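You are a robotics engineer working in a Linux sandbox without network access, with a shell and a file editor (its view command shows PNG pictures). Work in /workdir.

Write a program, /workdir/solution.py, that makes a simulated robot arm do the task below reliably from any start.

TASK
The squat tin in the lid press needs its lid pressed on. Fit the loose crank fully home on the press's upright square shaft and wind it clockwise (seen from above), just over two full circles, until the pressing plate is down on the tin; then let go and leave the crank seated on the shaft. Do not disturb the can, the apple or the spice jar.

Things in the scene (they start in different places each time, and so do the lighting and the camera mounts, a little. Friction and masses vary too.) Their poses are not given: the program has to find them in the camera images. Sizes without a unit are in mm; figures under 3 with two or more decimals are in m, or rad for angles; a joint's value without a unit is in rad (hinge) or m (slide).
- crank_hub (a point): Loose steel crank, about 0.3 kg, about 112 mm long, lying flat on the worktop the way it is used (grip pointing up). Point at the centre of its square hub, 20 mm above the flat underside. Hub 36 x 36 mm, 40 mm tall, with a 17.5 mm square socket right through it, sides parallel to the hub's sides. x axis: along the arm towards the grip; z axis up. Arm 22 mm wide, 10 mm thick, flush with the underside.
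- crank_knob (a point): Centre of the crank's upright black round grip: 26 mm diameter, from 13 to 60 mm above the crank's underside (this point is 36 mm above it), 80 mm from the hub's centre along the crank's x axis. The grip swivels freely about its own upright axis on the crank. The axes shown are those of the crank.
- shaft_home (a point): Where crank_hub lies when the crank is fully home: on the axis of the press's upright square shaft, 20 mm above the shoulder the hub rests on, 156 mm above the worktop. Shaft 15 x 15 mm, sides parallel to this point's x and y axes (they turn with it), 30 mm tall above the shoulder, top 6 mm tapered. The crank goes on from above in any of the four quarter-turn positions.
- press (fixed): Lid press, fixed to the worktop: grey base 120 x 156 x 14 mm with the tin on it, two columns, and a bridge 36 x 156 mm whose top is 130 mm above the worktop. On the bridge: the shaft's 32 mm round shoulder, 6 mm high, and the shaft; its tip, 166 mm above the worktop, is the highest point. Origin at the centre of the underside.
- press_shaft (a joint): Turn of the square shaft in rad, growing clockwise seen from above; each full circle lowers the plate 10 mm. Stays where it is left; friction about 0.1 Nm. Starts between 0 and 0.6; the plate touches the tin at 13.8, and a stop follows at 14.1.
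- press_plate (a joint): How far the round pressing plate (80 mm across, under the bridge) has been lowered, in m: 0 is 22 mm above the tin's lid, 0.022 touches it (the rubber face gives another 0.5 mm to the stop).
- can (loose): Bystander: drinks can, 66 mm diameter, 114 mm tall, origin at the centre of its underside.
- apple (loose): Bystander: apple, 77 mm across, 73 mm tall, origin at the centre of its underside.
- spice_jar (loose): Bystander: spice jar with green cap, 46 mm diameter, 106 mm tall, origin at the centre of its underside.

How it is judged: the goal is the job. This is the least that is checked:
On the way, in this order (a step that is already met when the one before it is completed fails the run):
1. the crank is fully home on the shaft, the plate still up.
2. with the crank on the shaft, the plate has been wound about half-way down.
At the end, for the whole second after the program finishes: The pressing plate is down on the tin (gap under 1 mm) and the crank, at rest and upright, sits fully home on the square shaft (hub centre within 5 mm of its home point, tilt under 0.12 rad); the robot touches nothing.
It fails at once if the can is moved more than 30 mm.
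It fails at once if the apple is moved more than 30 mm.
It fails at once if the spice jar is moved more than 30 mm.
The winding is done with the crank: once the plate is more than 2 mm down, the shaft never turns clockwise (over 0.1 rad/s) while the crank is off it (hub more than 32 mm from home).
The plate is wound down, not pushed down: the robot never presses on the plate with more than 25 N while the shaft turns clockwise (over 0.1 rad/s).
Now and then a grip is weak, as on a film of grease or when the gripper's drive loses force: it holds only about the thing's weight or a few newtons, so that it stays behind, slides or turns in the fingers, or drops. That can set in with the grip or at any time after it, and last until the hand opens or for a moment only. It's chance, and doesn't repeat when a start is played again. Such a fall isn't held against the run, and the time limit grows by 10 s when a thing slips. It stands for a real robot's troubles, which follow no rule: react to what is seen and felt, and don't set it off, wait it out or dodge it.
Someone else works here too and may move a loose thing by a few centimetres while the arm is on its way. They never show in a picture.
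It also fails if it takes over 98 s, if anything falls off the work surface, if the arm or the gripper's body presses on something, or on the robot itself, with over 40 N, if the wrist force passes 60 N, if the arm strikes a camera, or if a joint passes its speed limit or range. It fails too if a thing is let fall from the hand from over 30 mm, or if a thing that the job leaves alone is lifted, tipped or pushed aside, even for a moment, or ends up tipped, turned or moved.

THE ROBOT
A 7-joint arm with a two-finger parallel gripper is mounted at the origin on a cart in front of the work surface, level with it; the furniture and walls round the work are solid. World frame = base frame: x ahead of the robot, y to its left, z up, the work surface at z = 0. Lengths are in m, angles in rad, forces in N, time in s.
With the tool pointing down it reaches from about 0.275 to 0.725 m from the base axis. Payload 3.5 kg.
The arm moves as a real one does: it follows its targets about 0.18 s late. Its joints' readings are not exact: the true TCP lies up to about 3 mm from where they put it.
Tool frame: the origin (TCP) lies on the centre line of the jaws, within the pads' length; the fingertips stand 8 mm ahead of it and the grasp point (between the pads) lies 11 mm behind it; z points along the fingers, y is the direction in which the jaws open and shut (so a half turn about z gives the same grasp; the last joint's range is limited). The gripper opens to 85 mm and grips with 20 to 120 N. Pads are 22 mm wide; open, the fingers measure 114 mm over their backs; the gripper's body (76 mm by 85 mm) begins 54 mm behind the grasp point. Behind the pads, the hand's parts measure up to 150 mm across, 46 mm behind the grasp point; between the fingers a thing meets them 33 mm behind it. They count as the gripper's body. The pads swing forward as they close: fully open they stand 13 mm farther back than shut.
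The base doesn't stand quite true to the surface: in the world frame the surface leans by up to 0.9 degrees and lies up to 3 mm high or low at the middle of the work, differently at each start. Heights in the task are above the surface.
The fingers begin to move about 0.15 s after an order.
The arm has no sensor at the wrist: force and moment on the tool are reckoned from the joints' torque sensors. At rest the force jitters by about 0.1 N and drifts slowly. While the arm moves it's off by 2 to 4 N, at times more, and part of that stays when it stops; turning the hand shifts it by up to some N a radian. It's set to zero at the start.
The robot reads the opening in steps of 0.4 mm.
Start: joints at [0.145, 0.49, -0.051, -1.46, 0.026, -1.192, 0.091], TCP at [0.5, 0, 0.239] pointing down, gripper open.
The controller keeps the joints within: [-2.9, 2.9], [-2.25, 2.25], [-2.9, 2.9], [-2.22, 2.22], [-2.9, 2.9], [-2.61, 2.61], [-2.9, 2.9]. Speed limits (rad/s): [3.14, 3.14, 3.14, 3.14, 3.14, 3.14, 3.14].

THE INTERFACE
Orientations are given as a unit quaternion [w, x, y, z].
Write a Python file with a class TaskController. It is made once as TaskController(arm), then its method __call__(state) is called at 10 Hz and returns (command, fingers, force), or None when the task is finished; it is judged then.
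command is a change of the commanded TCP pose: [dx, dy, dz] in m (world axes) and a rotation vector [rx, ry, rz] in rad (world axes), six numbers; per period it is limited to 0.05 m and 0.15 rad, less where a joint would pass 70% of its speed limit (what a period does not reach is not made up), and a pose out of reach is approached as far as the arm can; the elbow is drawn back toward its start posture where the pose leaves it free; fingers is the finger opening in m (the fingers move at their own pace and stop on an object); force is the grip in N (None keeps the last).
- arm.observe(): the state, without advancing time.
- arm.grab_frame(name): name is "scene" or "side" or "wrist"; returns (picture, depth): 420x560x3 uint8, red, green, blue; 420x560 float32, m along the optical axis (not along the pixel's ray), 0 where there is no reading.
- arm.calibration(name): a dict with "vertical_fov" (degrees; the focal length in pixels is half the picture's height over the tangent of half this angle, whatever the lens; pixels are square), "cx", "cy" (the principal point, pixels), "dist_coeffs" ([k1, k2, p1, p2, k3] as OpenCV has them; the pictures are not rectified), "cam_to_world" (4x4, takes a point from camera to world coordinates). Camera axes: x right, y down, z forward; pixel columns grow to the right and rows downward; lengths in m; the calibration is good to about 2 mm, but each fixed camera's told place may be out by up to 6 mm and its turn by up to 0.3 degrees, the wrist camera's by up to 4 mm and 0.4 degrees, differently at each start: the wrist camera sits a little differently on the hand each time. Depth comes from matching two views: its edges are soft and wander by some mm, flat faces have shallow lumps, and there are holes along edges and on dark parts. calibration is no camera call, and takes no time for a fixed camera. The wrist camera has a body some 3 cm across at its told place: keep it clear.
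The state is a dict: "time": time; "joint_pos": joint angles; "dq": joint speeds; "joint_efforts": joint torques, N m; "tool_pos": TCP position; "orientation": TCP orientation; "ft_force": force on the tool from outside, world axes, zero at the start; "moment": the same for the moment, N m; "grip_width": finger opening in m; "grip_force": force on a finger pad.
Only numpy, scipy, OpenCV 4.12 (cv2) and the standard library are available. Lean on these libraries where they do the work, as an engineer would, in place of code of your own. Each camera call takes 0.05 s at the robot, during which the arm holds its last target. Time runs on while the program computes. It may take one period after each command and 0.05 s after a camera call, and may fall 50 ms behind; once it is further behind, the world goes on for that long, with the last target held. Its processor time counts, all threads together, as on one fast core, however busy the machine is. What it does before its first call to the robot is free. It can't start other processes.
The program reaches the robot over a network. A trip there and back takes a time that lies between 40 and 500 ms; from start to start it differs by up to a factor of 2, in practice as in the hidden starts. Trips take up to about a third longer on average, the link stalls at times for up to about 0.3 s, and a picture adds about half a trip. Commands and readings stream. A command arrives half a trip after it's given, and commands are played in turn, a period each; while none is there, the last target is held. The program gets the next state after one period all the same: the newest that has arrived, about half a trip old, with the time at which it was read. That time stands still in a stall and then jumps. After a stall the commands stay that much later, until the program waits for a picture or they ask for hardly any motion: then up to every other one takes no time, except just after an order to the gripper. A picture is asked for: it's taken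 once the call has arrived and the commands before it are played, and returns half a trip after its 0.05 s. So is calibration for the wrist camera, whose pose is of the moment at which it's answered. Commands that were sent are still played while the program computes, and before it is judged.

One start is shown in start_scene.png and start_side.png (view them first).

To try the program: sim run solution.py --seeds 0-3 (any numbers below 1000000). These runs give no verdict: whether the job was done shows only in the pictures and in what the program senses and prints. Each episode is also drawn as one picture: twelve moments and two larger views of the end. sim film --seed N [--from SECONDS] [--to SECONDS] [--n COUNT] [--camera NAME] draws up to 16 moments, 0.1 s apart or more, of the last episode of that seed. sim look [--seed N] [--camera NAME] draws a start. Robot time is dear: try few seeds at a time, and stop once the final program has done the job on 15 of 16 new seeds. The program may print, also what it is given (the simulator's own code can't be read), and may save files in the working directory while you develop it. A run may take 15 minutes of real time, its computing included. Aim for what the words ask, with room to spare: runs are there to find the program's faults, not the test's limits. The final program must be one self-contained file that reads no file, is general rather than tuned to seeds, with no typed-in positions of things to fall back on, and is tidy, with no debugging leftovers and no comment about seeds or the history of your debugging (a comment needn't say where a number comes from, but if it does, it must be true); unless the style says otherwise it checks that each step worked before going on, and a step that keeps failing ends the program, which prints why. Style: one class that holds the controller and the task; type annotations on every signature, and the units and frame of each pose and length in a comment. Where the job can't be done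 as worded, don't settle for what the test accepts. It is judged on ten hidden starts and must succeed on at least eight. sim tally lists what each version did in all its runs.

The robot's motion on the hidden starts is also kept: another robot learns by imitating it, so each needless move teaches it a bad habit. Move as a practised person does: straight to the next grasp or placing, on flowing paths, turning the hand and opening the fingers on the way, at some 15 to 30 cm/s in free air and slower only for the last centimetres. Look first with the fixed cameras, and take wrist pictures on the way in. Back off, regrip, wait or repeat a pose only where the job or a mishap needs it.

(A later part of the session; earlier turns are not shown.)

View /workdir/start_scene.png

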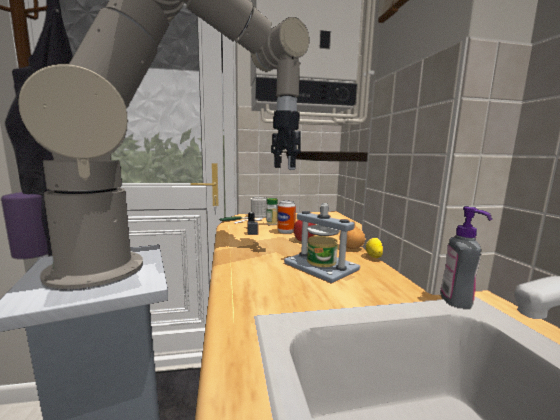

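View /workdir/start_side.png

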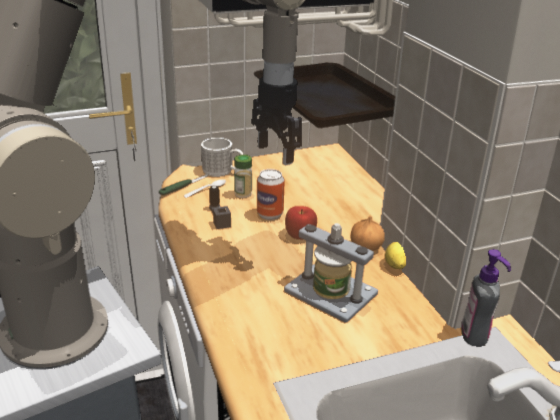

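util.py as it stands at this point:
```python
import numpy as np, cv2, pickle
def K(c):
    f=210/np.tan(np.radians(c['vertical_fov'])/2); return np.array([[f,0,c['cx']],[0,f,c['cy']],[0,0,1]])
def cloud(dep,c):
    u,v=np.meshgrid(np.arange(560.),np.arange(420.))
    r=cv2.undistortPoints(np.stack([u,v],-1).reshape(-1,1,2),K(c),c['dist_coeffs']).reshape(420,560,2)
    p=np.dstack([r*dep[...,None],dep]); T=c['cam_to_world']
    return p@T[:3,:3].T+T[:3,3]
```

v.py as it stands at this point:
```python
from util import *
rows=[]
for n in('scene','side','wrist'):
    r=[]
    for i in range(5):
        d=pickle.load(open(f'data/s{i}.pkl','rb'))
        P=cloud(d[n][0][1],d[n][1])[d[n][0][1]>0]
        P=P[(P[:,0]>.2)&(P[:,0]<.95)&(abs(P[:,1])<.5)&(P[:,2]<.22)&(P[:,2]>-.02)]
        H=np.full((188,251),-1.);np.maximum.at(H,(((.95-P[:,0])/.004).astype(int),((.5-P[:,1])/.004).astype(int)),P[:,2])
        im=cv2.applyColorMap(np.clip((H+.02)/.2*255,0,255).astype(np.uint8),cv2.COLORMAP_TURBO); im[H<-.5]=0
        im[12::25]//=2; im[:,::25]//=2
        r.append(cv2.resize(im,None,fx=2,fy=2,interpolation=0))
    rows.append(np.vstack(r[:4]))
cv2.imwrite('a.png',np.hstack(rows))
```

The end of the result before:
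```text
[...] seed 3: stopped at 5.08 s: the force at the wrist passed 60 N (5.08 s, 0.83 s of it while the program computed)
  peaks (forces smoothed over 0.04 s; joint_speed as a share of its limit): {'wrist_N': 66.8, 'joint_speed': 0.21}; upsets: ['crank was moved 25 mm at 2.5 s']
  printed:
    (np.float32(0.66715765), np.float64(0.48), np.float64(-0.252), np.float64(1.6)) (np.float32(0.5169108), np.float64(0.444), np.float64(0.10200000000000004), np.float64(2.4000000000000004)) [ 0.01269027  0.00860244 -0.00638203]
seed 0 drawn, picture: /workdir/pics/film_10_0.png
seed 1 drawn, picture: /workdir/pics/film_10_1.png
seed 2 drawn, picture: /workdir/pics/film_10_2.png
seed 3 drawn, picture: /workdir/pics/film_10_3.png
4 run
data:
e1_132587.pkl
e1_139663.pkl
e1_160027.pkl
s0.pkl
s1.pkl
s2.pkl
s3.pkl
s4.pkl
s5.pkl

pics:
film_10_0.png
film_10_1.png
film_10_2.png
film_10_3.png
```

```bash
cd /workdir; cat > v.py <<'E'
from util import *
for o,tags in (('a',('w1','w3','w4')),('b',('w5','w6','w7'))):
    rows=[]
    for k in (160027,132587,139663):
        log,pics=pickle.load(open(f'data/e1_{k}.pkl','rb'))
        rows.append(np.hstack([(255*(pics[t][0][0][...,::-1]/255)**.7).astype(np.uint8) for t in tags]))
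    cv2.imwrite(o+'.png',np.vstack(rows))
np.set_printoptions(precision=1,suppress=True,linewidth=200)
from scipy.spatial.transform import Rotation as Ro
for k in (160027,132587):
  log,pics=pickle.load(open(f'data/e1_{k}.pkl','rb'))
  for st,p,R,w in log[::3]:
    print('%.2f'%st['time'],p*1e3,(st['tool_pos']-p)*1e3,(Ro.from_quat(st['orientation'],scalar_first=True)*Ro.from_matrix(R).inv()).as_rotvec()*1e3,st['ft_force'],'%.1f %.0f'%(st['grip_width']*1e3,st['grip_force']), 'r %.1f'%(1e3*np.hypot(*(st['tool_pos'][:2]-[.45,-.18]))))
E
python3 v.py
```

View /workdir/a.png

View /workdir/b.png

```text
0.00 [499.5   3.7 236.1] [ 0.6 -2.4  2.9] [  0.    0.  -10.4] [0. 0. 0.] 85.4 0 r 188.1
1.92 [492.5  32.9 200.7] [  8.  -31.5  38.3] [   0.5   -1.2 -135.4] [ 0.4 -0.9 -0.6] 85.0 0 r 188.3
2.23 [481.9  77.2 146.9] [ 14.6 -58.8  71.2] [   0.5   -3.4 -251.5] [-2.6 -0.8  0.3] 55.9 0 r 203.8
2.52 [473.2 114.  102.2] [ 14.4 -56.6  68.9] [   0.4   -2.8 -243.9] [-2.4 -0.5  1.7] 55.9 0 r 240.3
2.83 [471.  123.   91.3] [  6.4 -24.7  30.2] [  -0.1   -1.9 -106.9] [-4.4 -1.2  1.5] 55.9 0 r 279.7
3.13 [471.  123.   91.3] [ 0.4 -2.5  2.7] [-0.7 -0.5 -9.6] [-4.4 -1.9 -1.1] 55.9 0 r 301.2
3.43 [471.  123.   88.7] [-0.9 -2.   2.9] [-2.4  0.1 -1.2] [-5.8 -0.8 -0.1] 55.9 0 r 301.6
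4.10 [471.  123.   60.8] [-0.  -1.3 30.5] [-1.3 -1.3 -1.1] [-6.2 -0.1 -0.3] 55.9 0 r 302.4
4.42 [471.  123.   32.9] [ 0.8 -0.8 38.8] [-0.7 -2.3 -1.2] [-4.8  0.9  0.3] 55.9 0 r 303.0
4.72 [471.  123.   30.3] [-0.2 -1.2 11.8] [-1.5 -0.2 -1.2] [-5.7  0.5  0.7] 55.9 0 r 302.5
5.02 [471.  123.   30.3] [-0.5 -1.4  0.9] [-1.6 -0.3 -1.2] [-6.1  0.3 -0.4] 55.9 0 r 302.3
5.74 [471.  123.   30.3] [ 0.1 -1.2  0.3] [-1.1 -1.8 -1.3] [-5.6 -0.4 -0.1] 55.9 0 r 302.5
6.03 [471.  123.   30.3] [ 0.  -1.3  0.3] [-1.3 -1.4 -1.3] [-5.6 -0.2 -0.6] 42.7 0 r 302.4
6.33 [471.  123.   30.3] [ 1.  -1.7  1. ] [-1.5 -3.5 -2.2] [-4.  -1.3  5.4] 34.7 62 r 302.1
6.64 [471.  123.   33.9] [ 1.  -1.7 -2.6] [-1.4 -3.5 -2.2] [-4.2 -1.2  5.9] 34.7 62 r 302.1
7.33 [471.  123.   78.2] [  0.9  -1.7 -46.8] [-1.6 -2.9 -2.2] [-1.8 -0.6 -0.8] 34.7 61 r 302.1
7.65 [471.  123.  145.5] [ -0.8  -1.3 -86.4] [-1.6  1.2 -1.7] [-4.3 -0.2 -5.9] 34.7 60 r 302.4
7.96 [471.  123.  201.3] [ -0.5  -0.6 -79. ] [ 0.6  0.  -2.2] [-7.  -0.8 -5.2] 34.7 60 r 303.0
8.26 [471. 123. 215.] [ -0.5  -0.7 -31.6] [ 1.4 -1.5 -2.2] [-5.1  0.2 -5.2] 34.7 60 r 303.0
8.53 [471. 123. 215.] [-0.2 -1.5 -2.1] [-0.2 -3.3 -2.3] [-4.2  0.8 -5.3] 34.7 60 r 302.2
8.85 [471.5 119.  214.9] [-1.   2.7 -0.3] [-1.6  0.   5.5] [-5.   0.5 -5.7] 34.7 60 r 302.4
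9.59 [477.3  68.1 214.3] [-6.2 53.1  1. ] [-1.  -1.2 90.4] [-6.4  0.6 -4.4] 34.7 60 r 301.9
9.89 [487.2 -17.9 213.1] [-11.1 105.    3. ] [ -1.4  -3.6 178.9] [-6.4  1.  -2.9] 34.7 60 r 268.4
10.19 [ 497.7 -108.9  211.9] [-13.3 119.7   2.9] [ -2.2  -3.3 203.6] [-4.1  2.1 -3.8] 34.7 60 r 193.9
10.49 [ 505.3 -174.8  211. ] [-11.   95.8   2.4] [ -2.9  -2.  162.5] [-3.   2.1 -4.5] 34.7 60 r 110.3
10.79 [ 507.  -190.   210.8] [-5.4 33.1  1.5] [-4.4 -0.8 55.8] [-1.6  0.5 -3.9] 34.7 60 r 56.5
11.08 [ 507.  -190.   210.8] [-1.3  0.6  0.3] [-2.  -0.4  1.3] [-1.5  0.7 -5.4] 34.7 60 r 56.5
11.38 [ 504.8 -193.7  210.5] [ 2.5  3.1 -0.1] [-1.4  0.5  0.1] [-3.4  1.1 -5.2] 34.7 60 r 58.2
12.08 [ 484.8 -227.   207.1] [21.9 35.3  3.9] [-1.5 -0.5 -1.4] [-0.5  1.8 -4.6] 34.7 60 r 57.9
12.39 [ 477.  -240.   205.8] [15.1 23.8  2.9] [-2.1 -0.2 -2.1] [-0.9  1.2 -4.5] 34.7 60 r 55.5
12.70 [ 477.  -240.   205.8] [0.8 0.  0.5] [-2.  -0.1 -3.6] [ 0.1  1.7 -4.4] 34.7 60 r 66.1
12.99 [ 479.2 -240.   205.8] [-1.9 -0.8  0.3] [-1.7 -0.5  0.6] [ 0.9  1.8 -3.7] 34.7 60 r 66.6
13.69 [ 499.2 -240.   205.8] [-22.   -1.3   0.2] [-1.9 -0.4 -1.5] [ 0.2  1.6 -3.5] 34.7 60 r 67.0
14.00 [ 507.  -240.   205.8] [-15.7  -1.2   0.7] [-2.1 -1.5 -1. ] [-1.8  1.7 -3.7] 34.7 60 r 73.9
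14.29 [ 507.  -240.   205.8] [-1.5 -1.2 -0.2] [-1.5 -0.3 -0.8] [-2.5  0.8 -4.2] 34.7 60 r 82.6
14.61 [ 505.4 -236.1  207.1] [ 1.4 -5.3 -1.4] [-1.6  0.3 -1.4] [-2.5 -0.4 -4. ] 34.7 60 r 83.6
15.77 [ 486.9 -190.7  221.4] [ 19.  -50.2 -15.1] [-1.8  0.2 -3.2] [-0.6 -1.  -4.8] 34.7 60 r 82.7
16.07 [ 462.3 -130.2  240.5] [ 32.3 -80.8 -24.4] [-2.8 -0.  -1.5] [-0.2 -0.9 -5. ] 34.7 60 r 54.3
16.37 [ 450. -100.  250.] [ 22.3 -54.2 -15.1] [-3.2 -2.   0.4] [-1.4 -0.9 -4.8] 34.7 60 r 34.1
16.68 [ 450. -100.  250.] [ 4.5 -8.9 -0.2] [-2.6 -5.8  2.4] [-0.5 -0.1 -4.4] 34.7 60 r 71.3
16.96 [ 450. -100.  250.] [ 0.3 -2.3  0. ] [-2.2 -0.8 -1.8] [ 0.6 -1.9 -4.9] 34.7 60 r 77.7
17.27 [ 465.9 -101.6  250. ] [-16.   0.   0.] [-1.9  0.  -2. ] [ 0.9 -1.6 -4.4] 34.7 60 r 78.4
17.56 [ 501.5 -118.8  250. ] [-46.9  17.3   1.3] [-1.6 -1.6 -2.3] [-3.3 -1.2 -6.5] 34.7 60 r 78.6
17.88 [ 527.1 -158.6  250. ] [-43.5  49.9   0.1] [-0.7  0.3 -1.3] [-2.3  1.8 -5.8] 34.7 60 r 78.8
18.18 [ 525.7 -205.9  250. ] [-8.7 67.5 -0.9] [-0.3  1.3 -1. ] [-0.9  2.3 -5.4] 34.7 60 r 78.9
18.38 [ 497.9 -244.1  250. ] [30.1 76.5 -1.4] [ 0.1  1.7 -1.4] [-0.7  2.4 -3.2] 34.7 60 r 78.9
18.77 [ 453.3 -259.9  250. ] [60.5 32.3 -1.3] [-0.6  2.3  0.6] [ 1.2  2.7 -5.5] 34.7 60 r 79.6
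19.07 [ 407.6 -247.8  250. ] [68.9 -7.8  0.5] [-2.6  0.1 -1.3] [ 0.7 -0.3 -4.1] 34.7 60 r 80.1
19.38 [ 376.7 -212.1  250. ] [ 51.8 -46.3   1.2] [-3.3 -0.5 -3.5] [-0.1 -0.6 -6.1] 34.7 60 r 81.2
19.64 [ 371.4 -165.1  250. ] [ 21.4 -72.2   1.8] [-3.7 -1.5 -3.6] [-0.5  0.1 -3.2] 34.7 60 r 80.9
19.96 [ 393.6 -123.3  250. ] [-21.8 -69.7   2.1] [-3.  -3.1 -3.8] [-1.5 -0.4 -3.8] 34.7 60 r 79.3
20.26 [ 435.4 -101.3  250. ] [-56.7 -46.5   2.3] [-1.3 -4.5 -6.4] [-1.2 -0.8 -5.2] 34.7 60 r 78.2
20.57 [ 482.4 -106.8  250. ] [-70.7  -6.8   2.6] [-1.3 -5.5 -4.6] [-2.6  0.7 -3.9] 34.7 60 r 76.6
20.87 [ 518.  -137.9  250. ] [-60.1  34.8   1.6] [-1.2 -3.  -0.5] [-2.5  0.8 -4.1] 34.7 60 r 77.3
21.18 [ 529.9 -183.7  250. ] [-28.4  61.8   0.9] [-1.3 -1.6 -1.1] [-2.7  2.5 -3.4] 34.7 60 r 77.7
21.46 [ 513.9 -228.2  250. ] [11.2 69.1  0.3] [-1.1 -0.9 -1.5] [-1.6  3.6 -5.7] 34.7 60 r 77.9
21.73 [ 475.5 -255.8  250. ] [49.6 53.6  0. ] [-1.3 -0.3 -1.8] [ 1.   3.4 -4.5] 34.7 60 r 78.3
22.07 [ 428.3 -257.   250. ] [66.6 11.1 -0.4] [-2.   1.4 -1. ] [ 0.7  1.3 -4.1] 34.7 60 r 79.7
22.38 [ 388.6 -231.3  250. ] [ 62.2 -29.1   0.9] [-3.  -0.2 -1.5] [ 0.5  1.7 -3.8] 34.7 60 r 80.4
22.68 [ 371.5 -195.5  250. ] [ 42.6 -57.6   1.2] [-3.3 -1.3 -3.7] [ 0.4 -1.1 -5.4] 34.7 60 r 81.5
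22.98 [ 370.  -179.6  250. ] [ 11.2 -42.5   2. ] [-3.6 -2.2 -3.2] [ 0.2 -2.1 -3.3] 34.7 60 r 80.6
23.27 [ 370.  -179.6  250. ] [  1.3 -12.3   1.3] [-2.4 -2.3 -1.1] [-1.7 -0.1 -4.9] 34.7 60 r 79.6
23.56 [ 370.  -179.6  250. ] [ 0.1 -2.2  0.4] [-2.  -0.5 -1.2] [-0.1 -0.7 -3.7] 34.7 60 r 79.9
23.88 [ 370.  -179.6  250. ] [-0.3 -1.4  0.5] [-1.9 -0.9 -2.4] [-0.4 -1.8 -3.7] 34.7 60 r 80.3
0.00 [495.1   3.9 230.4] [ 1.1 -3.1  2.8] [ -0.1   0.3 -10.4] [0. 0. 0.] 85.4 0 r 186.6
1.91 [481.8  41.8 195.7] [ 15.1 -40.6  37.5] [  -0.8    0.9 -134.8] [ 0.3 -1.1  1. ] 83.0 0 r 187.2
2.21 [461.7  99.5 142.9] [ 29.3 -74.8  72.5] [   1.    -6.2 -248.2] [ 2.6 -0.3  1.1] 55.9 0 r 208.8
2.52 [445.1 147.3  99.2] [ 28.2 -70.8  70.7] [   4.    -6.8 -236.9] [1.6 0.3 1.6] 55.9 0 r 257.5
2.82 [441.  159.   88.5] [ 14.2 -30.6  34. ] [   6.3   -9.6 -102.7] [2.4 1.9 0.2] 55.9 0 r 308.5
3.11 [441.  159.   88.5] [ 4.4 -3.   8.6] [  7.4 -11.1  -9.8] [2.  2.6 0. ] 55.9 0 r 336.1
3.42 [441.  159.   85.9] [ 3.  -1.8  8.6] [  6.1 -11.   -1.5] [2.2 3.8 1.3] 55.9 0 r 337.2
4.15 [441. 159.  58.] [ 3.6 -0.9 36. ] [  7.  -11.8  -1. ] [2.5 4.4 0.1] 55.9 0 r 338.1
4.43 [441.  159.   30.1] [ 5.1 -0.1 47.2] [  8.3 -14.3  -1. ] [2.  2.4 0.5] 55.9 0 r 338.9
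4.76 [441.  159.   27.5] [ 3.6 -0.8 16.6] [  6.9 -11.   -1. ] [2.4 3.7 2.4] 55.9 0 r 338.3
5.05 [441.  159.   27.5] [ 3.3 -1.   6.6] [  6.9 -11.5  -1.1] [2.6 2.6 2.3] 55.9 0 r 338.0
5.76 [441.  159.   27.5] [ 4.  -0.7  6.1] [  7.5 -12.9  -1.1] [1.7 3.4 2.5] 55.9 0 r 338.3
6.03 [441.  159.   27.5] [ 3.9 -0.8  6.1] [  7.4 -12.6  -1.1] [1.3 3.2 2.5] 47.9 0 r 338.3
6.37 [441.  159.   27.5] [ 5.3 -1.3  7. ] [  7.3 -15.4  -2.5] [1.7 1.1 8.9] 34.7 62 r 337.7
6.65 [441.  159.   31.2] [ 5.3 -1.3  3.3] [  7.3 -15.4  -2.4] [1.5 1.7 9.5] 34.7 62 r 337.7
7.38 [441.  159.   76.1] [  5.1  -1.2 -41.6] [  7.  -14.6  -2.2] [4.5 2.7 3. ] 34.7 61 r 337.8
7.67 [441.  159.  144.5] [  2.9  -0.6 -82. ] [ 7.5 -9.7 -1.9] [ 3.1  3.2 -4.7] 34.7 60 r 338.4
7.94 [441.  159.  201.1] [  3.2  -0.2 -84.1] [  8.7 -10.5  -2.1] [ 3.7  2.4 -3.7] 34.7 60 r 338.8
8.28 [441. 159. 215.] [  3.4  -0.1 -25.1] [ 10.2 -12.4  -1.9] [ 1.6  2.  -3. ] 34.7 60 r 338.9
8.57 [441. 159. 215.] [ 3.6 -0.9  4. ] [  8.9 -13.7  -2.2] [ 1.9  2.8 -4. ] 34.7 60 r 338.2
8.87 [441.8 155.5 215. ] [2.6 2.2 5.5] [  6.6 -11.4   4.8] [ 1.2  3.8 -3.4] 34.7 60 r 337.7
9.62 [452.6 111.5 214.5] [-7.6 46.5  6.6] [  7.  -12.8  90.9] [ 1.3  4.2 -3. ] 34.7 60 r 338.0
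9.92 [470.7  37.  213.6] [-18.9  92.5   8.3] [  5.4 -14.4 181.9] [ 1.1  4.9 -3. ] 34.7 60 r 309.5
10.22 [489.9 -41.7 212.7] [-21.5 108.4   8. ] [  3.3 -16.7 212.1] [ 1.7  2.9 -4.4] 34.7 60 r 247.4
10.52 [503.8 -98.8 212.1] [-16.5  86.5   7.6] [  0.7 -16.1 169.2] [ 1.   3.3 -3.3] 34.7 60 r 171.8
10.82 [ 507.  -112.   211.9] [-4.3 30.3  6.8] [ -2.3 -15.3  60.6] [ 1.3  3.  -3.3] 34.7 60 r 111.6
11.12 [ 507.  -112.   211.9] [2.9 1.3 5.8] [  0.5 -14.6   2.1] [ 0.3  2.4 -4.4] 34.7 60 r 91.6
11.41 [ 504.8 -115.7  211.5] [6.6 3.6 5.8] [  0.2 -13.9   0.2] [ 0.1  1.2 -3.5] 34.7 60 r 91.6
12.12 [ 484.8 -149.   208.2] [25.8 35.8  9.6] [  0.3 -14.5  -1.2] [ 1.4  0.4 -3.7] 34.7 60 r 90.1
12.42 [ 477.  -162.   206.9] [20.7 27.2  8.7] [  0.4 -14.4   0.6] [ 0.9  2.5 -1.8] 34.7 60 r 65.7
12.72 [ 477.  -162.   206.9] [4.7 0.3 6.6] [ -1.5 -13.9  -3.9] [-0.   1.8 -2.4] 34.7 60 r 36.6
13.02 [ 479.2 -162.   206.9] [ 1.9 -0.2  6. ] [  0.7 -14.7  -0.3] [ 0.5  0.6 -2.7] 34.7 60 r 35.9
13.68 [ 499.2 -162.   206.9] [-18.3  -0.8   6. ] [  0.  -14.4  -1.3] [ 0.8  1.7 -2.2] 34.7 60 r 35.4
14.02 [ 507.  -162.   206.9] [-11.3  -0.7   6.4] [ -0.1 -15.5  -0.8] [-0.4  1.  -2.9] 34.7 60 r 48.9
14.32 [ 507.  -162.   206.9] [ 2.4 -0.7  5.7] [  0.2 -14.3  -0.8] [-1.7  1.  -3.5] 34.7 60 r 61.9
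14.60 [ 505.4 -160.3  208.1] [ 5.3 -2.5  4.4] [  0.1 -13.7  -1.2] [-1.6  1.5 -3.7] 34.7 60 r 63.0
15.84 [ 486.9 -140.2  222.1] [ 23.2 -22.4  -8.9] [  0.2 -14.1  -2.2] [-0.9  0.3 -4.3] 34.7 60 r 62.6
16.10 [ 462.3 -113.4  240.7] [ 38.4 -38.7 -20. ] [ -1.3 -13.9  -0.1] [ 1.6 -1.8 -3. ] 34.7 60 r 57.9
16.43 [ 450. -100.  250.] [ 25.4 -23.5  -9. ] [ -0.8 -16.2  -0.2] [ 1.3 -0.2 -3.1] 34.7 60 r 62.0
16.71 [ 450. -100.  250.] [ 8.2 -4.9  3.8] [ -0.2 -16.1  -0.1] [ 0.1 -0.1 -2.5] 34.7 60 r 75.5
17.03 [ 450. -100.  250.] [ 4.  -1.2  5.6] [  0.  -13.9  -1.7] [ 0.9 -0.6 -3.2] 34.7 60 r 78.9
17.33 [ 465.9 -101.6  250. ] [-12.1   0.6   5.9] [  0.1 -14.2  -1.7] [ 0.4  0.2 -3.5] 34.7 60 r 79.1
17.64 [ 501.5 -118.8  250. ] [-40.   18.5   6.7] [  1.4 -15.5  -1. ] [-1.6  1.6 -3.5] 34.7 60 r 80.5
17.94 [ 527.1 -158.6  250. ] [-36.5  48.7   5.8] [  0.7 -13.6  -1. ] [-2.1  1.7 -3.2] 34.7 60 r 81.0
18.23 [ 525.7 -205.9  250. ] [-3.5 65.6  4.8] [  1.1 -12.5  -0.9] [-0.   1.3 -2.7] 34.7 60 r 82.4
18.53 [ 497.9 -244.1  250. ] [34.8 58.7  4.1] [  1.5 -12.1  -1.9] [ 1.2  2.1 -2.6] 34.7 60 r 82.8
18.83 [ 453.3 -259.9  250. ] [63.3 31.2  4.8] [  0.3 -11.8   0.8] [ 1.4  1.  -2.4] 34.7 60 r 82.6
19.14 [ 407.6 -247.8  250. ] [69.  -8.5  6.4] [ -0.9 -14.1  -1.1] [ 1.6  0.7 -2.3] 34.7 60 r 80.9
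19.43 [ 376.7 -212.1  250. ] [ 54.3 -45.5   7.1] [ -1.6 -14.6  -3.5] [ 0.9 -0.5 -3.4] 34.7 60 r 79.8
19.73 [ 371.4 -165.1  250. ] [ 21.  -66.8   7.7] [ -2.  -15.8  -3.4] [-0.  -1.2 -3.5] 34.7 60 r 77.6
20.03 [ 393.6 -123.3  250. ] [-18.2 -65.    7.9] [ -0.3 -17.8  -3.9] [-0.5 -1.3 -2.7] 34.7 60 r 75.2
20.34 [ 435.4 -101.3  250. ] [-50.4 -41.3   8. ] [  0.7 -18.7  -5.8] [ 0.3  0.9 -3.4] 34.7 60 r 75.0
20.63 [ 482.4 -106.8  250. ] [-64.3  -5.1   8.3] [  0.3 -19.5  -3.8] [-1.1 -1.4 -2.6] 34.7 60 r 75.2
20.94 [ 518.  -137.9  250. ] [-52.4  34.8   7.3] [  0.5 -16.9   0. ] [-1.   2.9 -2.6] 34.7 60 r 78.4
21.21 [ 529.9 -183.7  250. ] [-26.4  64.    6.7] [  0.5 -15.7  -0.7] [ 0.4  1.1 -3.7] 34.7 60 r 80.6
21.54 [ 513.9 -228.2  250. ] [16.3 64.5  6. ] [  0.7 -14.7  -1.1] [ 1.9  2.8 -3.1] 34.7 60 r 81.9
21.83 [ 475.5 -255.8  250. ] [51.  46.5  5.8] [  0.3 -14.3  -1.5] [ 1.3  3.6 -1.6] 34.7 60 r 81.9
22.13 [ 428.3 -257.   250. ] [69.4 10.9  5.5] [ -0.2 -12.7  -0.8] [ 0.8  1.  -4.3] 34.7 60 r 81.5
22.43 [ 388.6 -231.3  250. ] [ 64.8 -28.6   6.7] [ -1.1 -14.2  -1.3] [ 0.6  0.9 -3.8] 34.7 60 r 79.9
22.73 [ 371.5 -195.5  250. ] [ 38.1 -52.2   7.4] [ -1.8 -15.2  -4.4] [ 2.2 -0.  -2.9] 34.7 60 r 78.8
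23.03 [ 370.  -179.6  250. ] [ 10.5 -32.9   7.9] [ -1.6 -16.8  -2.5] [-0.7  1.1 -1.9] 34.7 60 r 76.7
23.33 [ 370.  -179.6  250. ] [ 4.5 -6.6  6.6] [ -0.2 -15.5  -0.4] [ 0.1 -0.7 -2.5] 34.7 60 r 75.7
23.63 [ 370.  -179.6  250. ] [ 3.9 -1.4  6.2] [ -0.2 -14.7  -1.5] [ 1.   0.2 -3. ] 34.7 60 r 76.1
23.93 [ 370.  -179.6  250. ] [ 3.5 -0.8  6.4] [ -0.  -15.1  -2.4] [ 1.7 -0.  -3.5] 34.7 60 r 76.5
```

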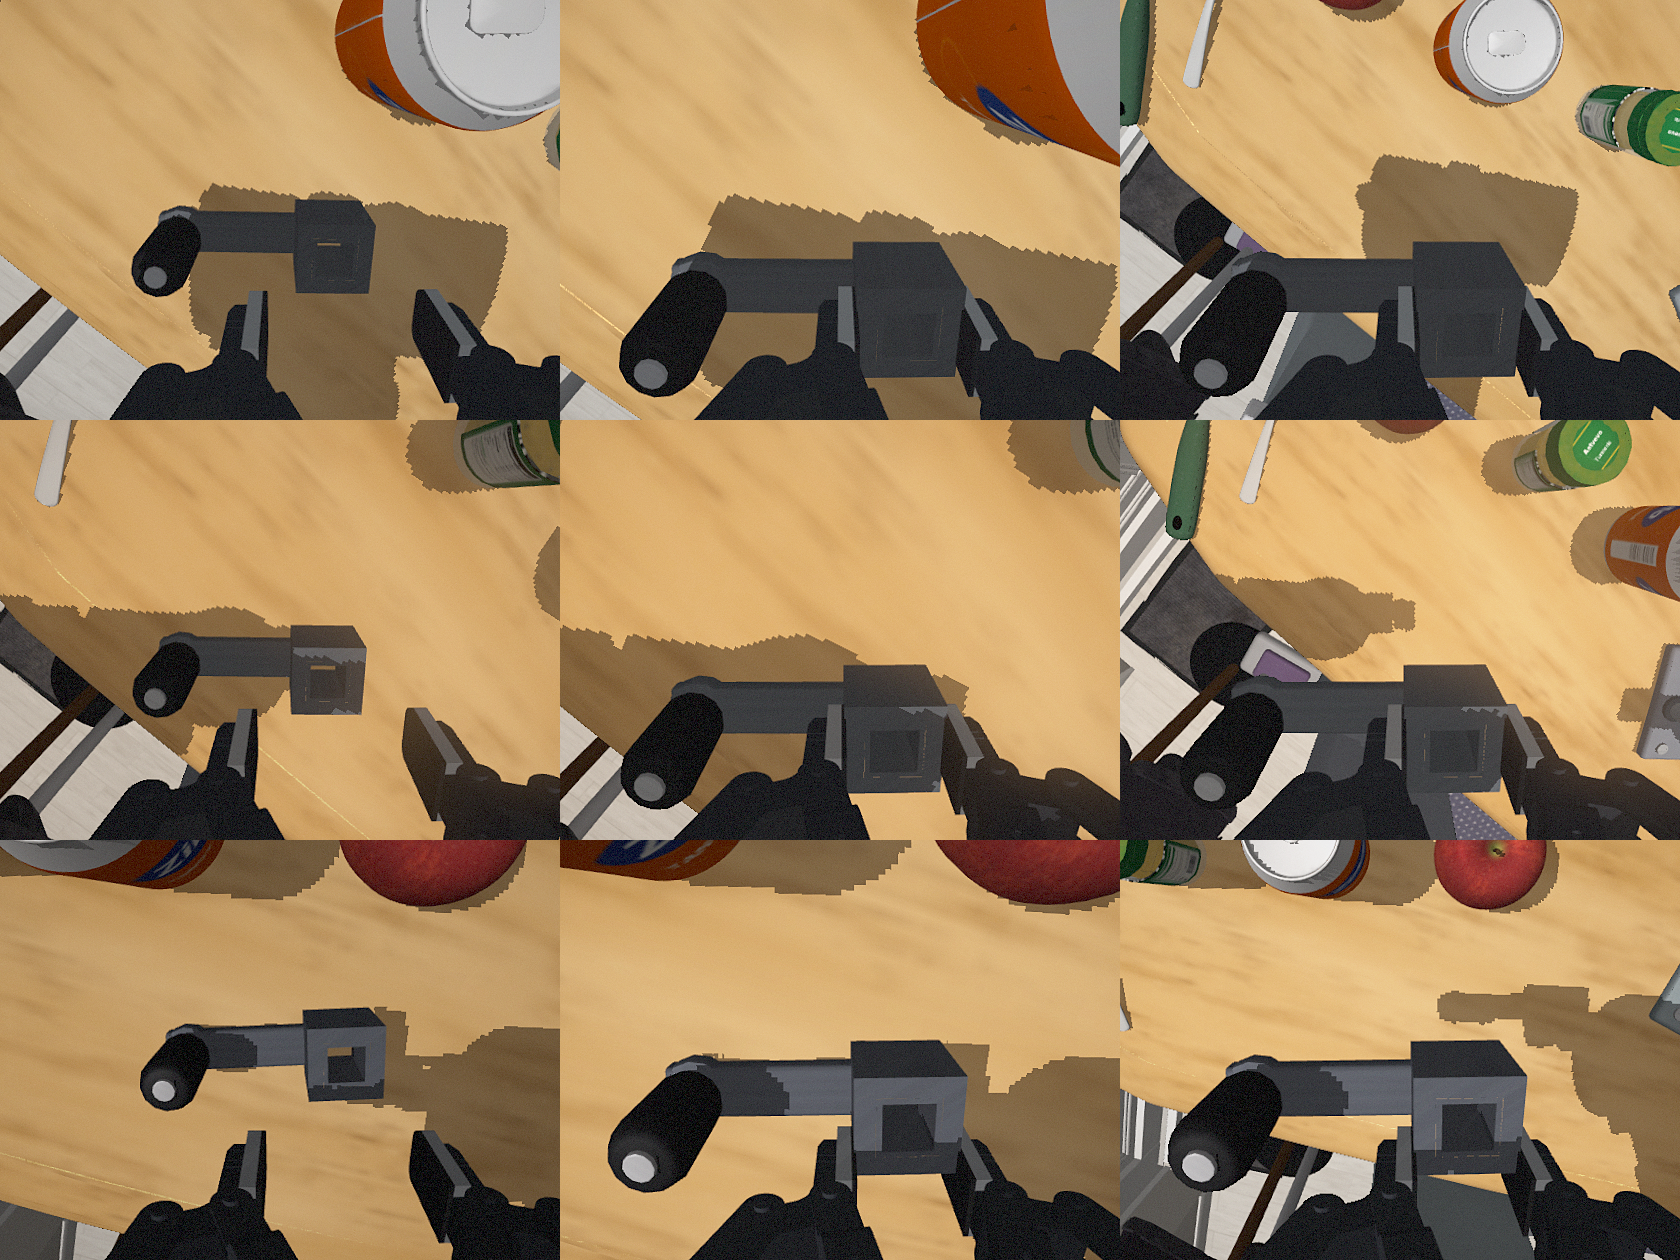

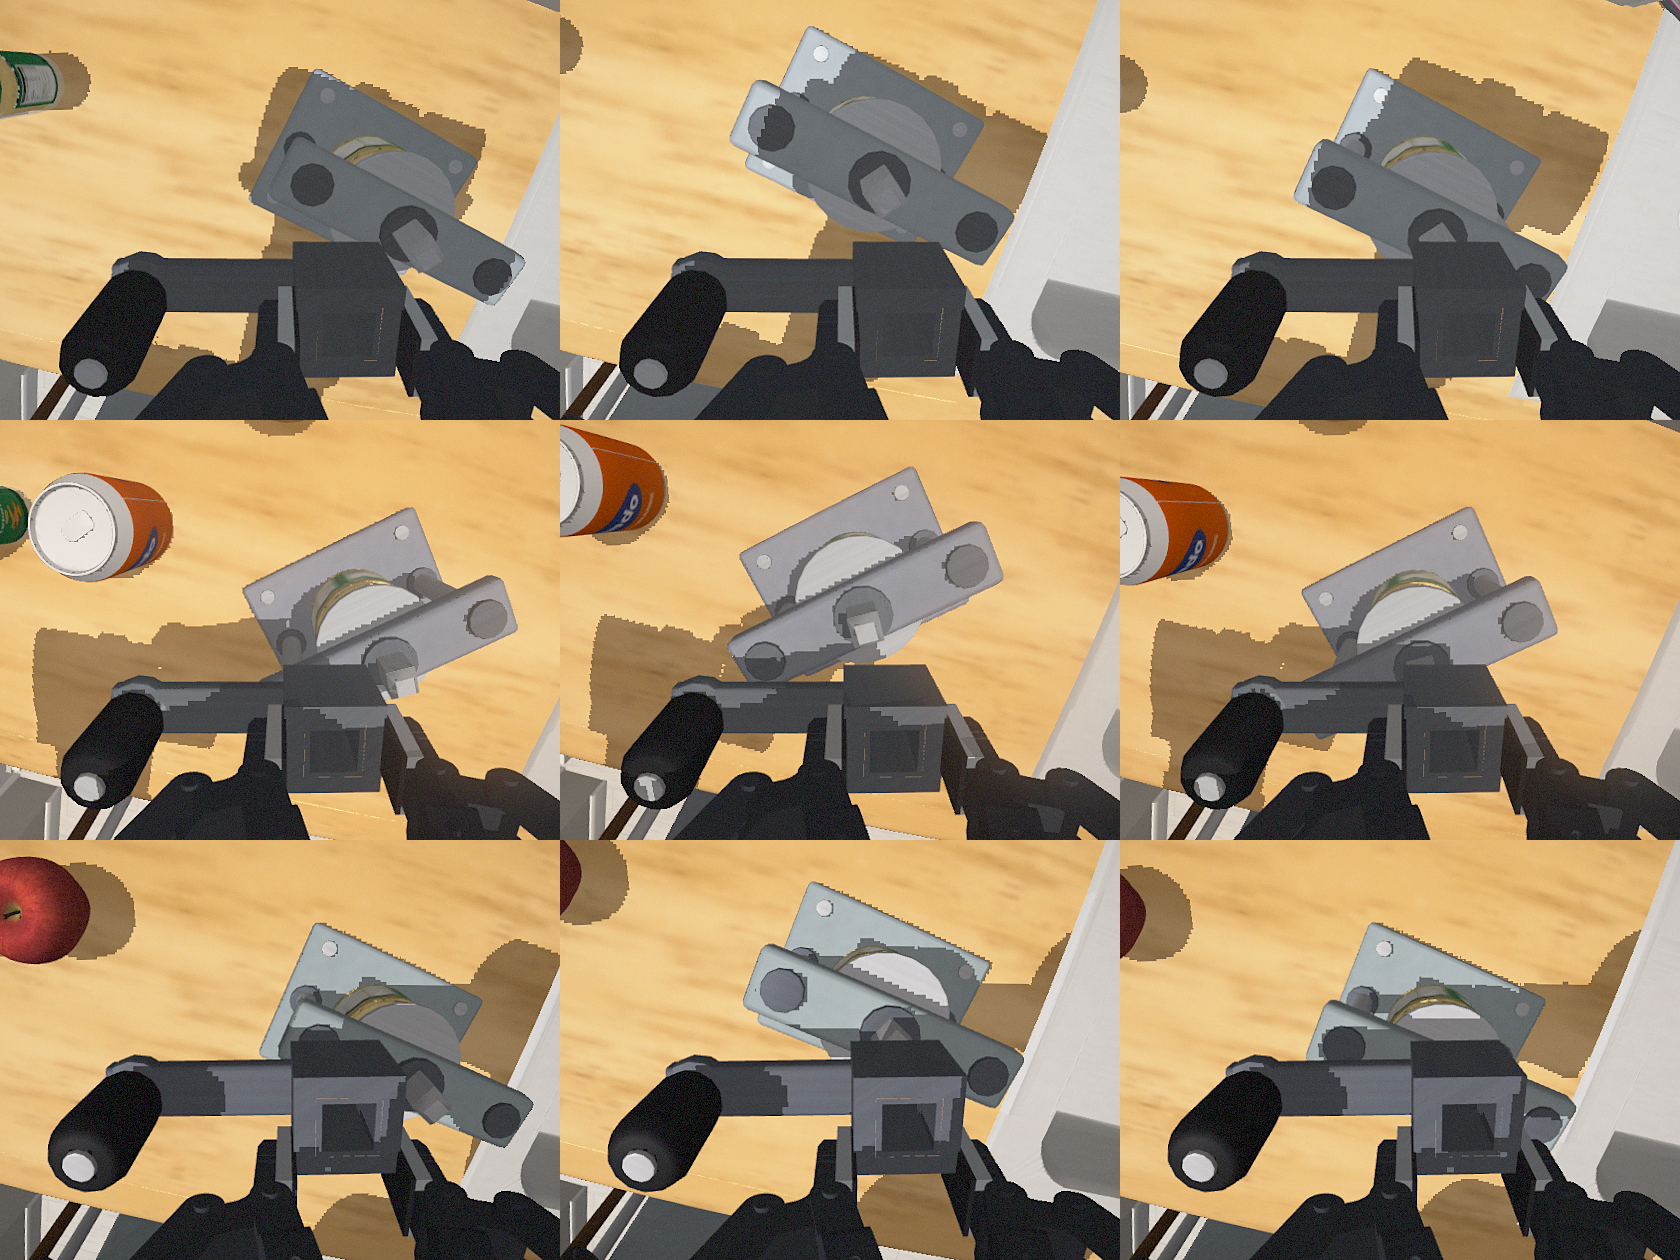

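```bash
cd /workdir; cat > v.py <<'E'
from util import *
rows=[]
for k,(u,v) in ((160027,(322,190)),(132587,(305,200))):
    log,pics=pickle.load(open(f'data/e1_{k}.pkl','rb'))
    r=[]
    for t,(u,v) in (('w6',(u,v)),('w5',(u+95,v+55))):
        (im,d),c,_=pics[t];P=cloud(d,c)
        h=cv2.applyColorMap(np.clip((P[...,2]-.125)/.055*255,0,255).astype(np.uint8),cv2.COLORMAP_TURBO);h[d==0]=0
        for x in (cv2.normalize(im[v-45:v+45,u-45:u+45,::-1],None,0,255,cv2.NORM_MINMAX),h[v-45:v+45,u-45:u+45]): r.append(cv2.resize(x,None,fx=5,fy=5,interpolation=cv2.INTER_CUBIC))
    rows.append(np.hstack(r))
cv2.imwrite('a.png',np.vstack(rows))
rows=[]
for k in (160027,132587,139663):
    log,pics=pickle.load(open(f'data/e1_{k}.pkl','rb'));r=[]
    for t,z0 in (('w1',0),('w6',.11),('w6',.175)):
        (im,d),c,_=pics[t];P=cloud(d,c)
        h=cv2.applyColorMap(np.clip((P[...,2]-z0)/.075*255,0,255).astype(np.uint8),cv2.COLORMAP_TURBO);h[d==0]=0;r.append(h)
    rows.append(np.hstack(r))
    from scipy.spatial.transform import Rotation as Ro
    for t in ('w0','w1','w6'):
        _,c,st=pics[t];T=np.eye(4);T[:3,:3]=Ro.from_quat(st['orientation'],scalar_first=True).as_matrix();T[:3,3]=st['tool_pos'];X=np.linalg.inv(T)@c['cam_to_world'];print(X[:3,3],Ro.from_matrix(X[:3,:3]).as_rotvec())
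cv2.imwrite('b.png',np.vstack(rows))
E
python3 v.py
```

View /workdir/a.png

View /workdir/b.png

```text
[ 0.08415748 -0.02137469 -0.13465368] [-0.2580417  -0.25842451  1.55523628]
[ 0.08415662 -0.0213508  -0.13465475] [-0.25809067 -0.25838683  1.55524469]
[ 0.08416184 -0.02134252 -0.13465957] [-0.25809659 -0.25836626  1.55522907]
[ 0.08414916 -0.02135042 -0.13465081] [-0.25806349 -0.25843186  1.55524404]
[ 0.08414944 -0.02134937 -0.13463876] [-0.25809254 -0.25842656  1.55525724]
[ 0.08417632 -0.02134536 -0.13467589] [-0.25801839 -0.25833011  1.55524591]
[ 0.08416021 -0.02132939 -0.13464522] [-0.25807152 -0.25840243  1.55528158]
[ 0.08415364 -0.02134431 -0.13463962] [-0.25808897 -0.25839179  1.55524953]
[ 0.0841529  -0.02136314 -0.13463794] [-0.25806444 -0.25844284  1.55524263]
```

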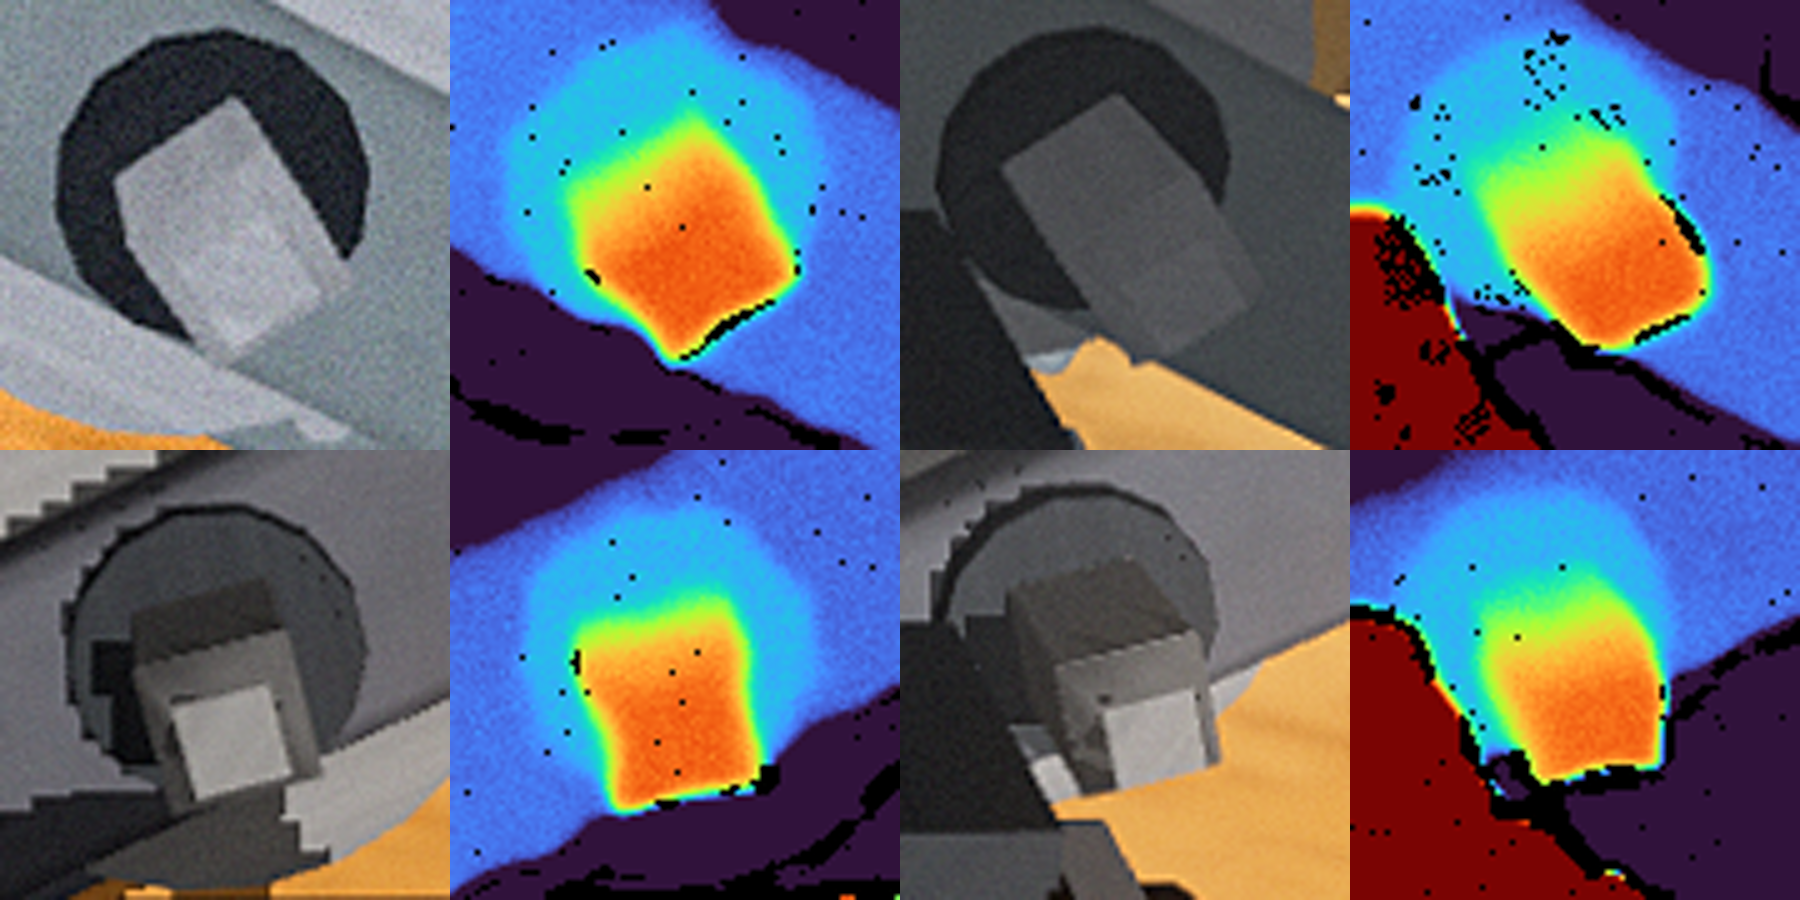

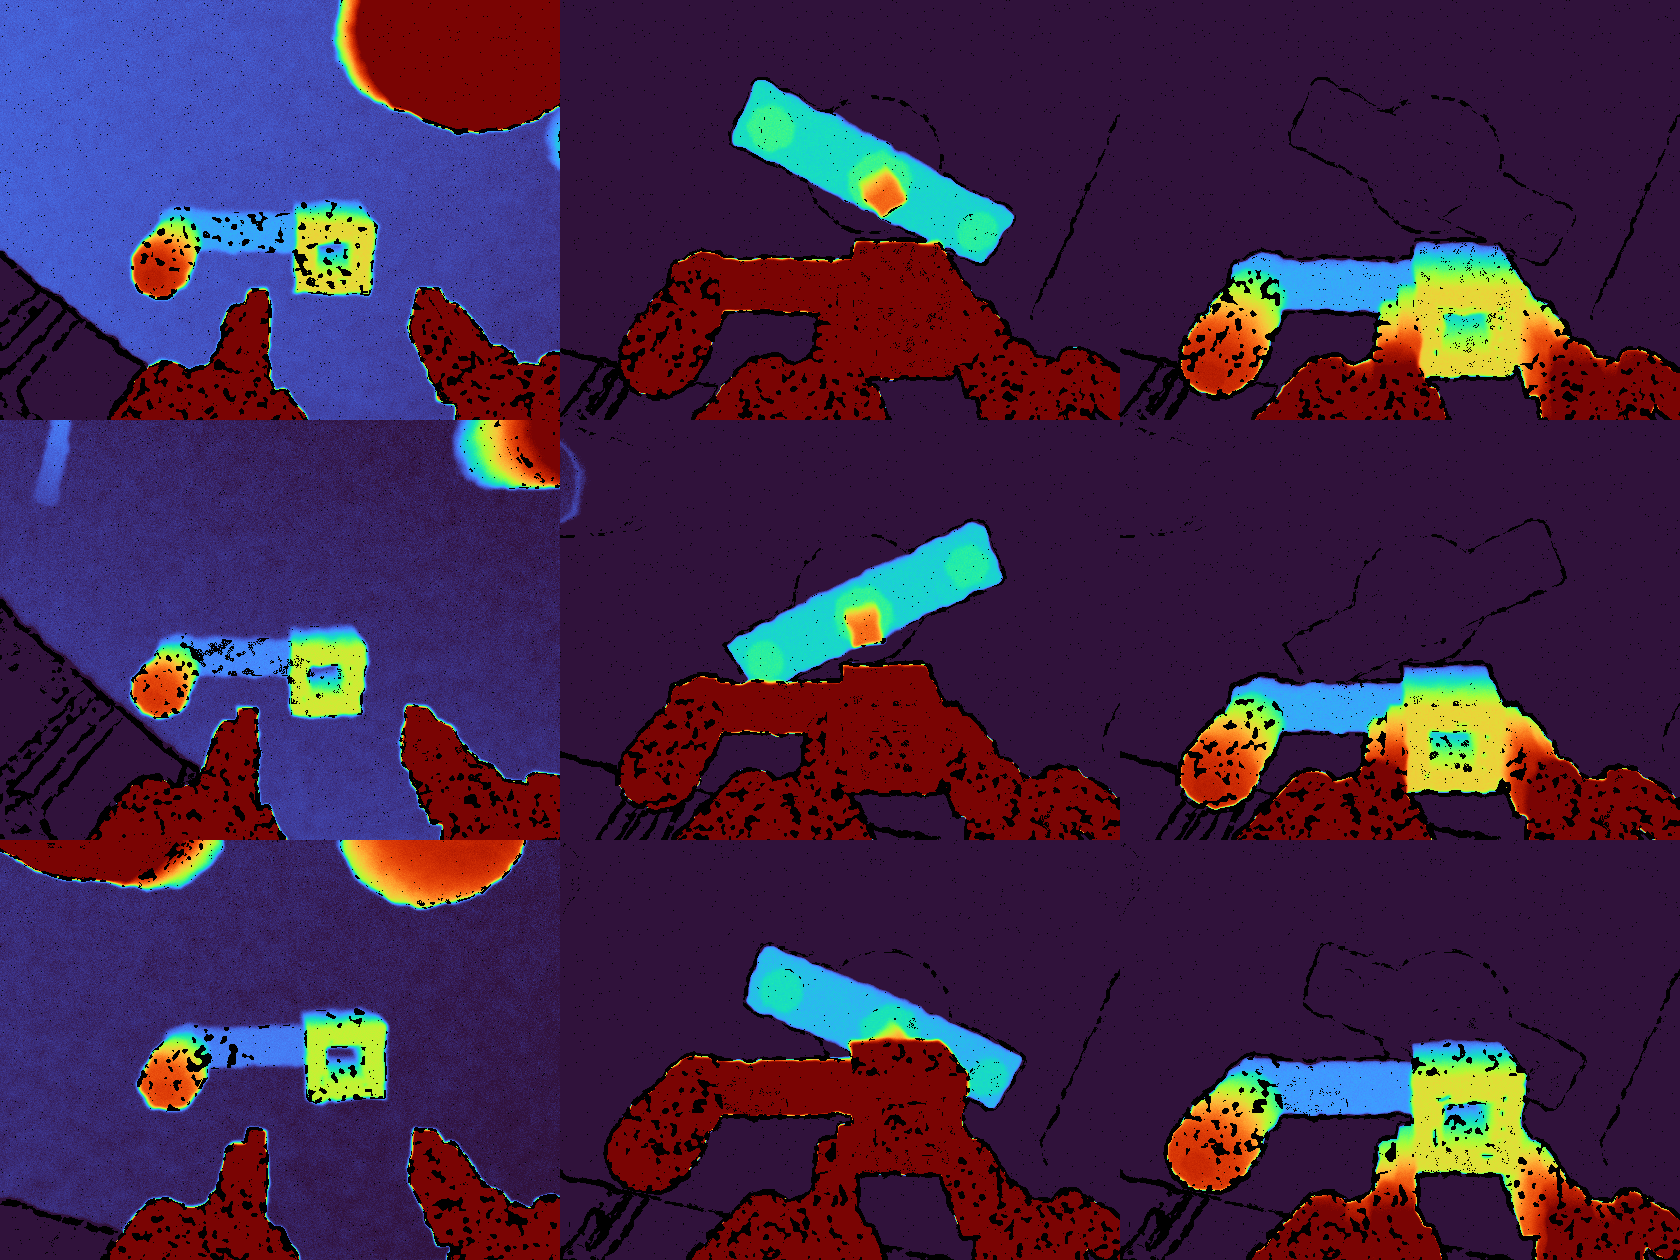

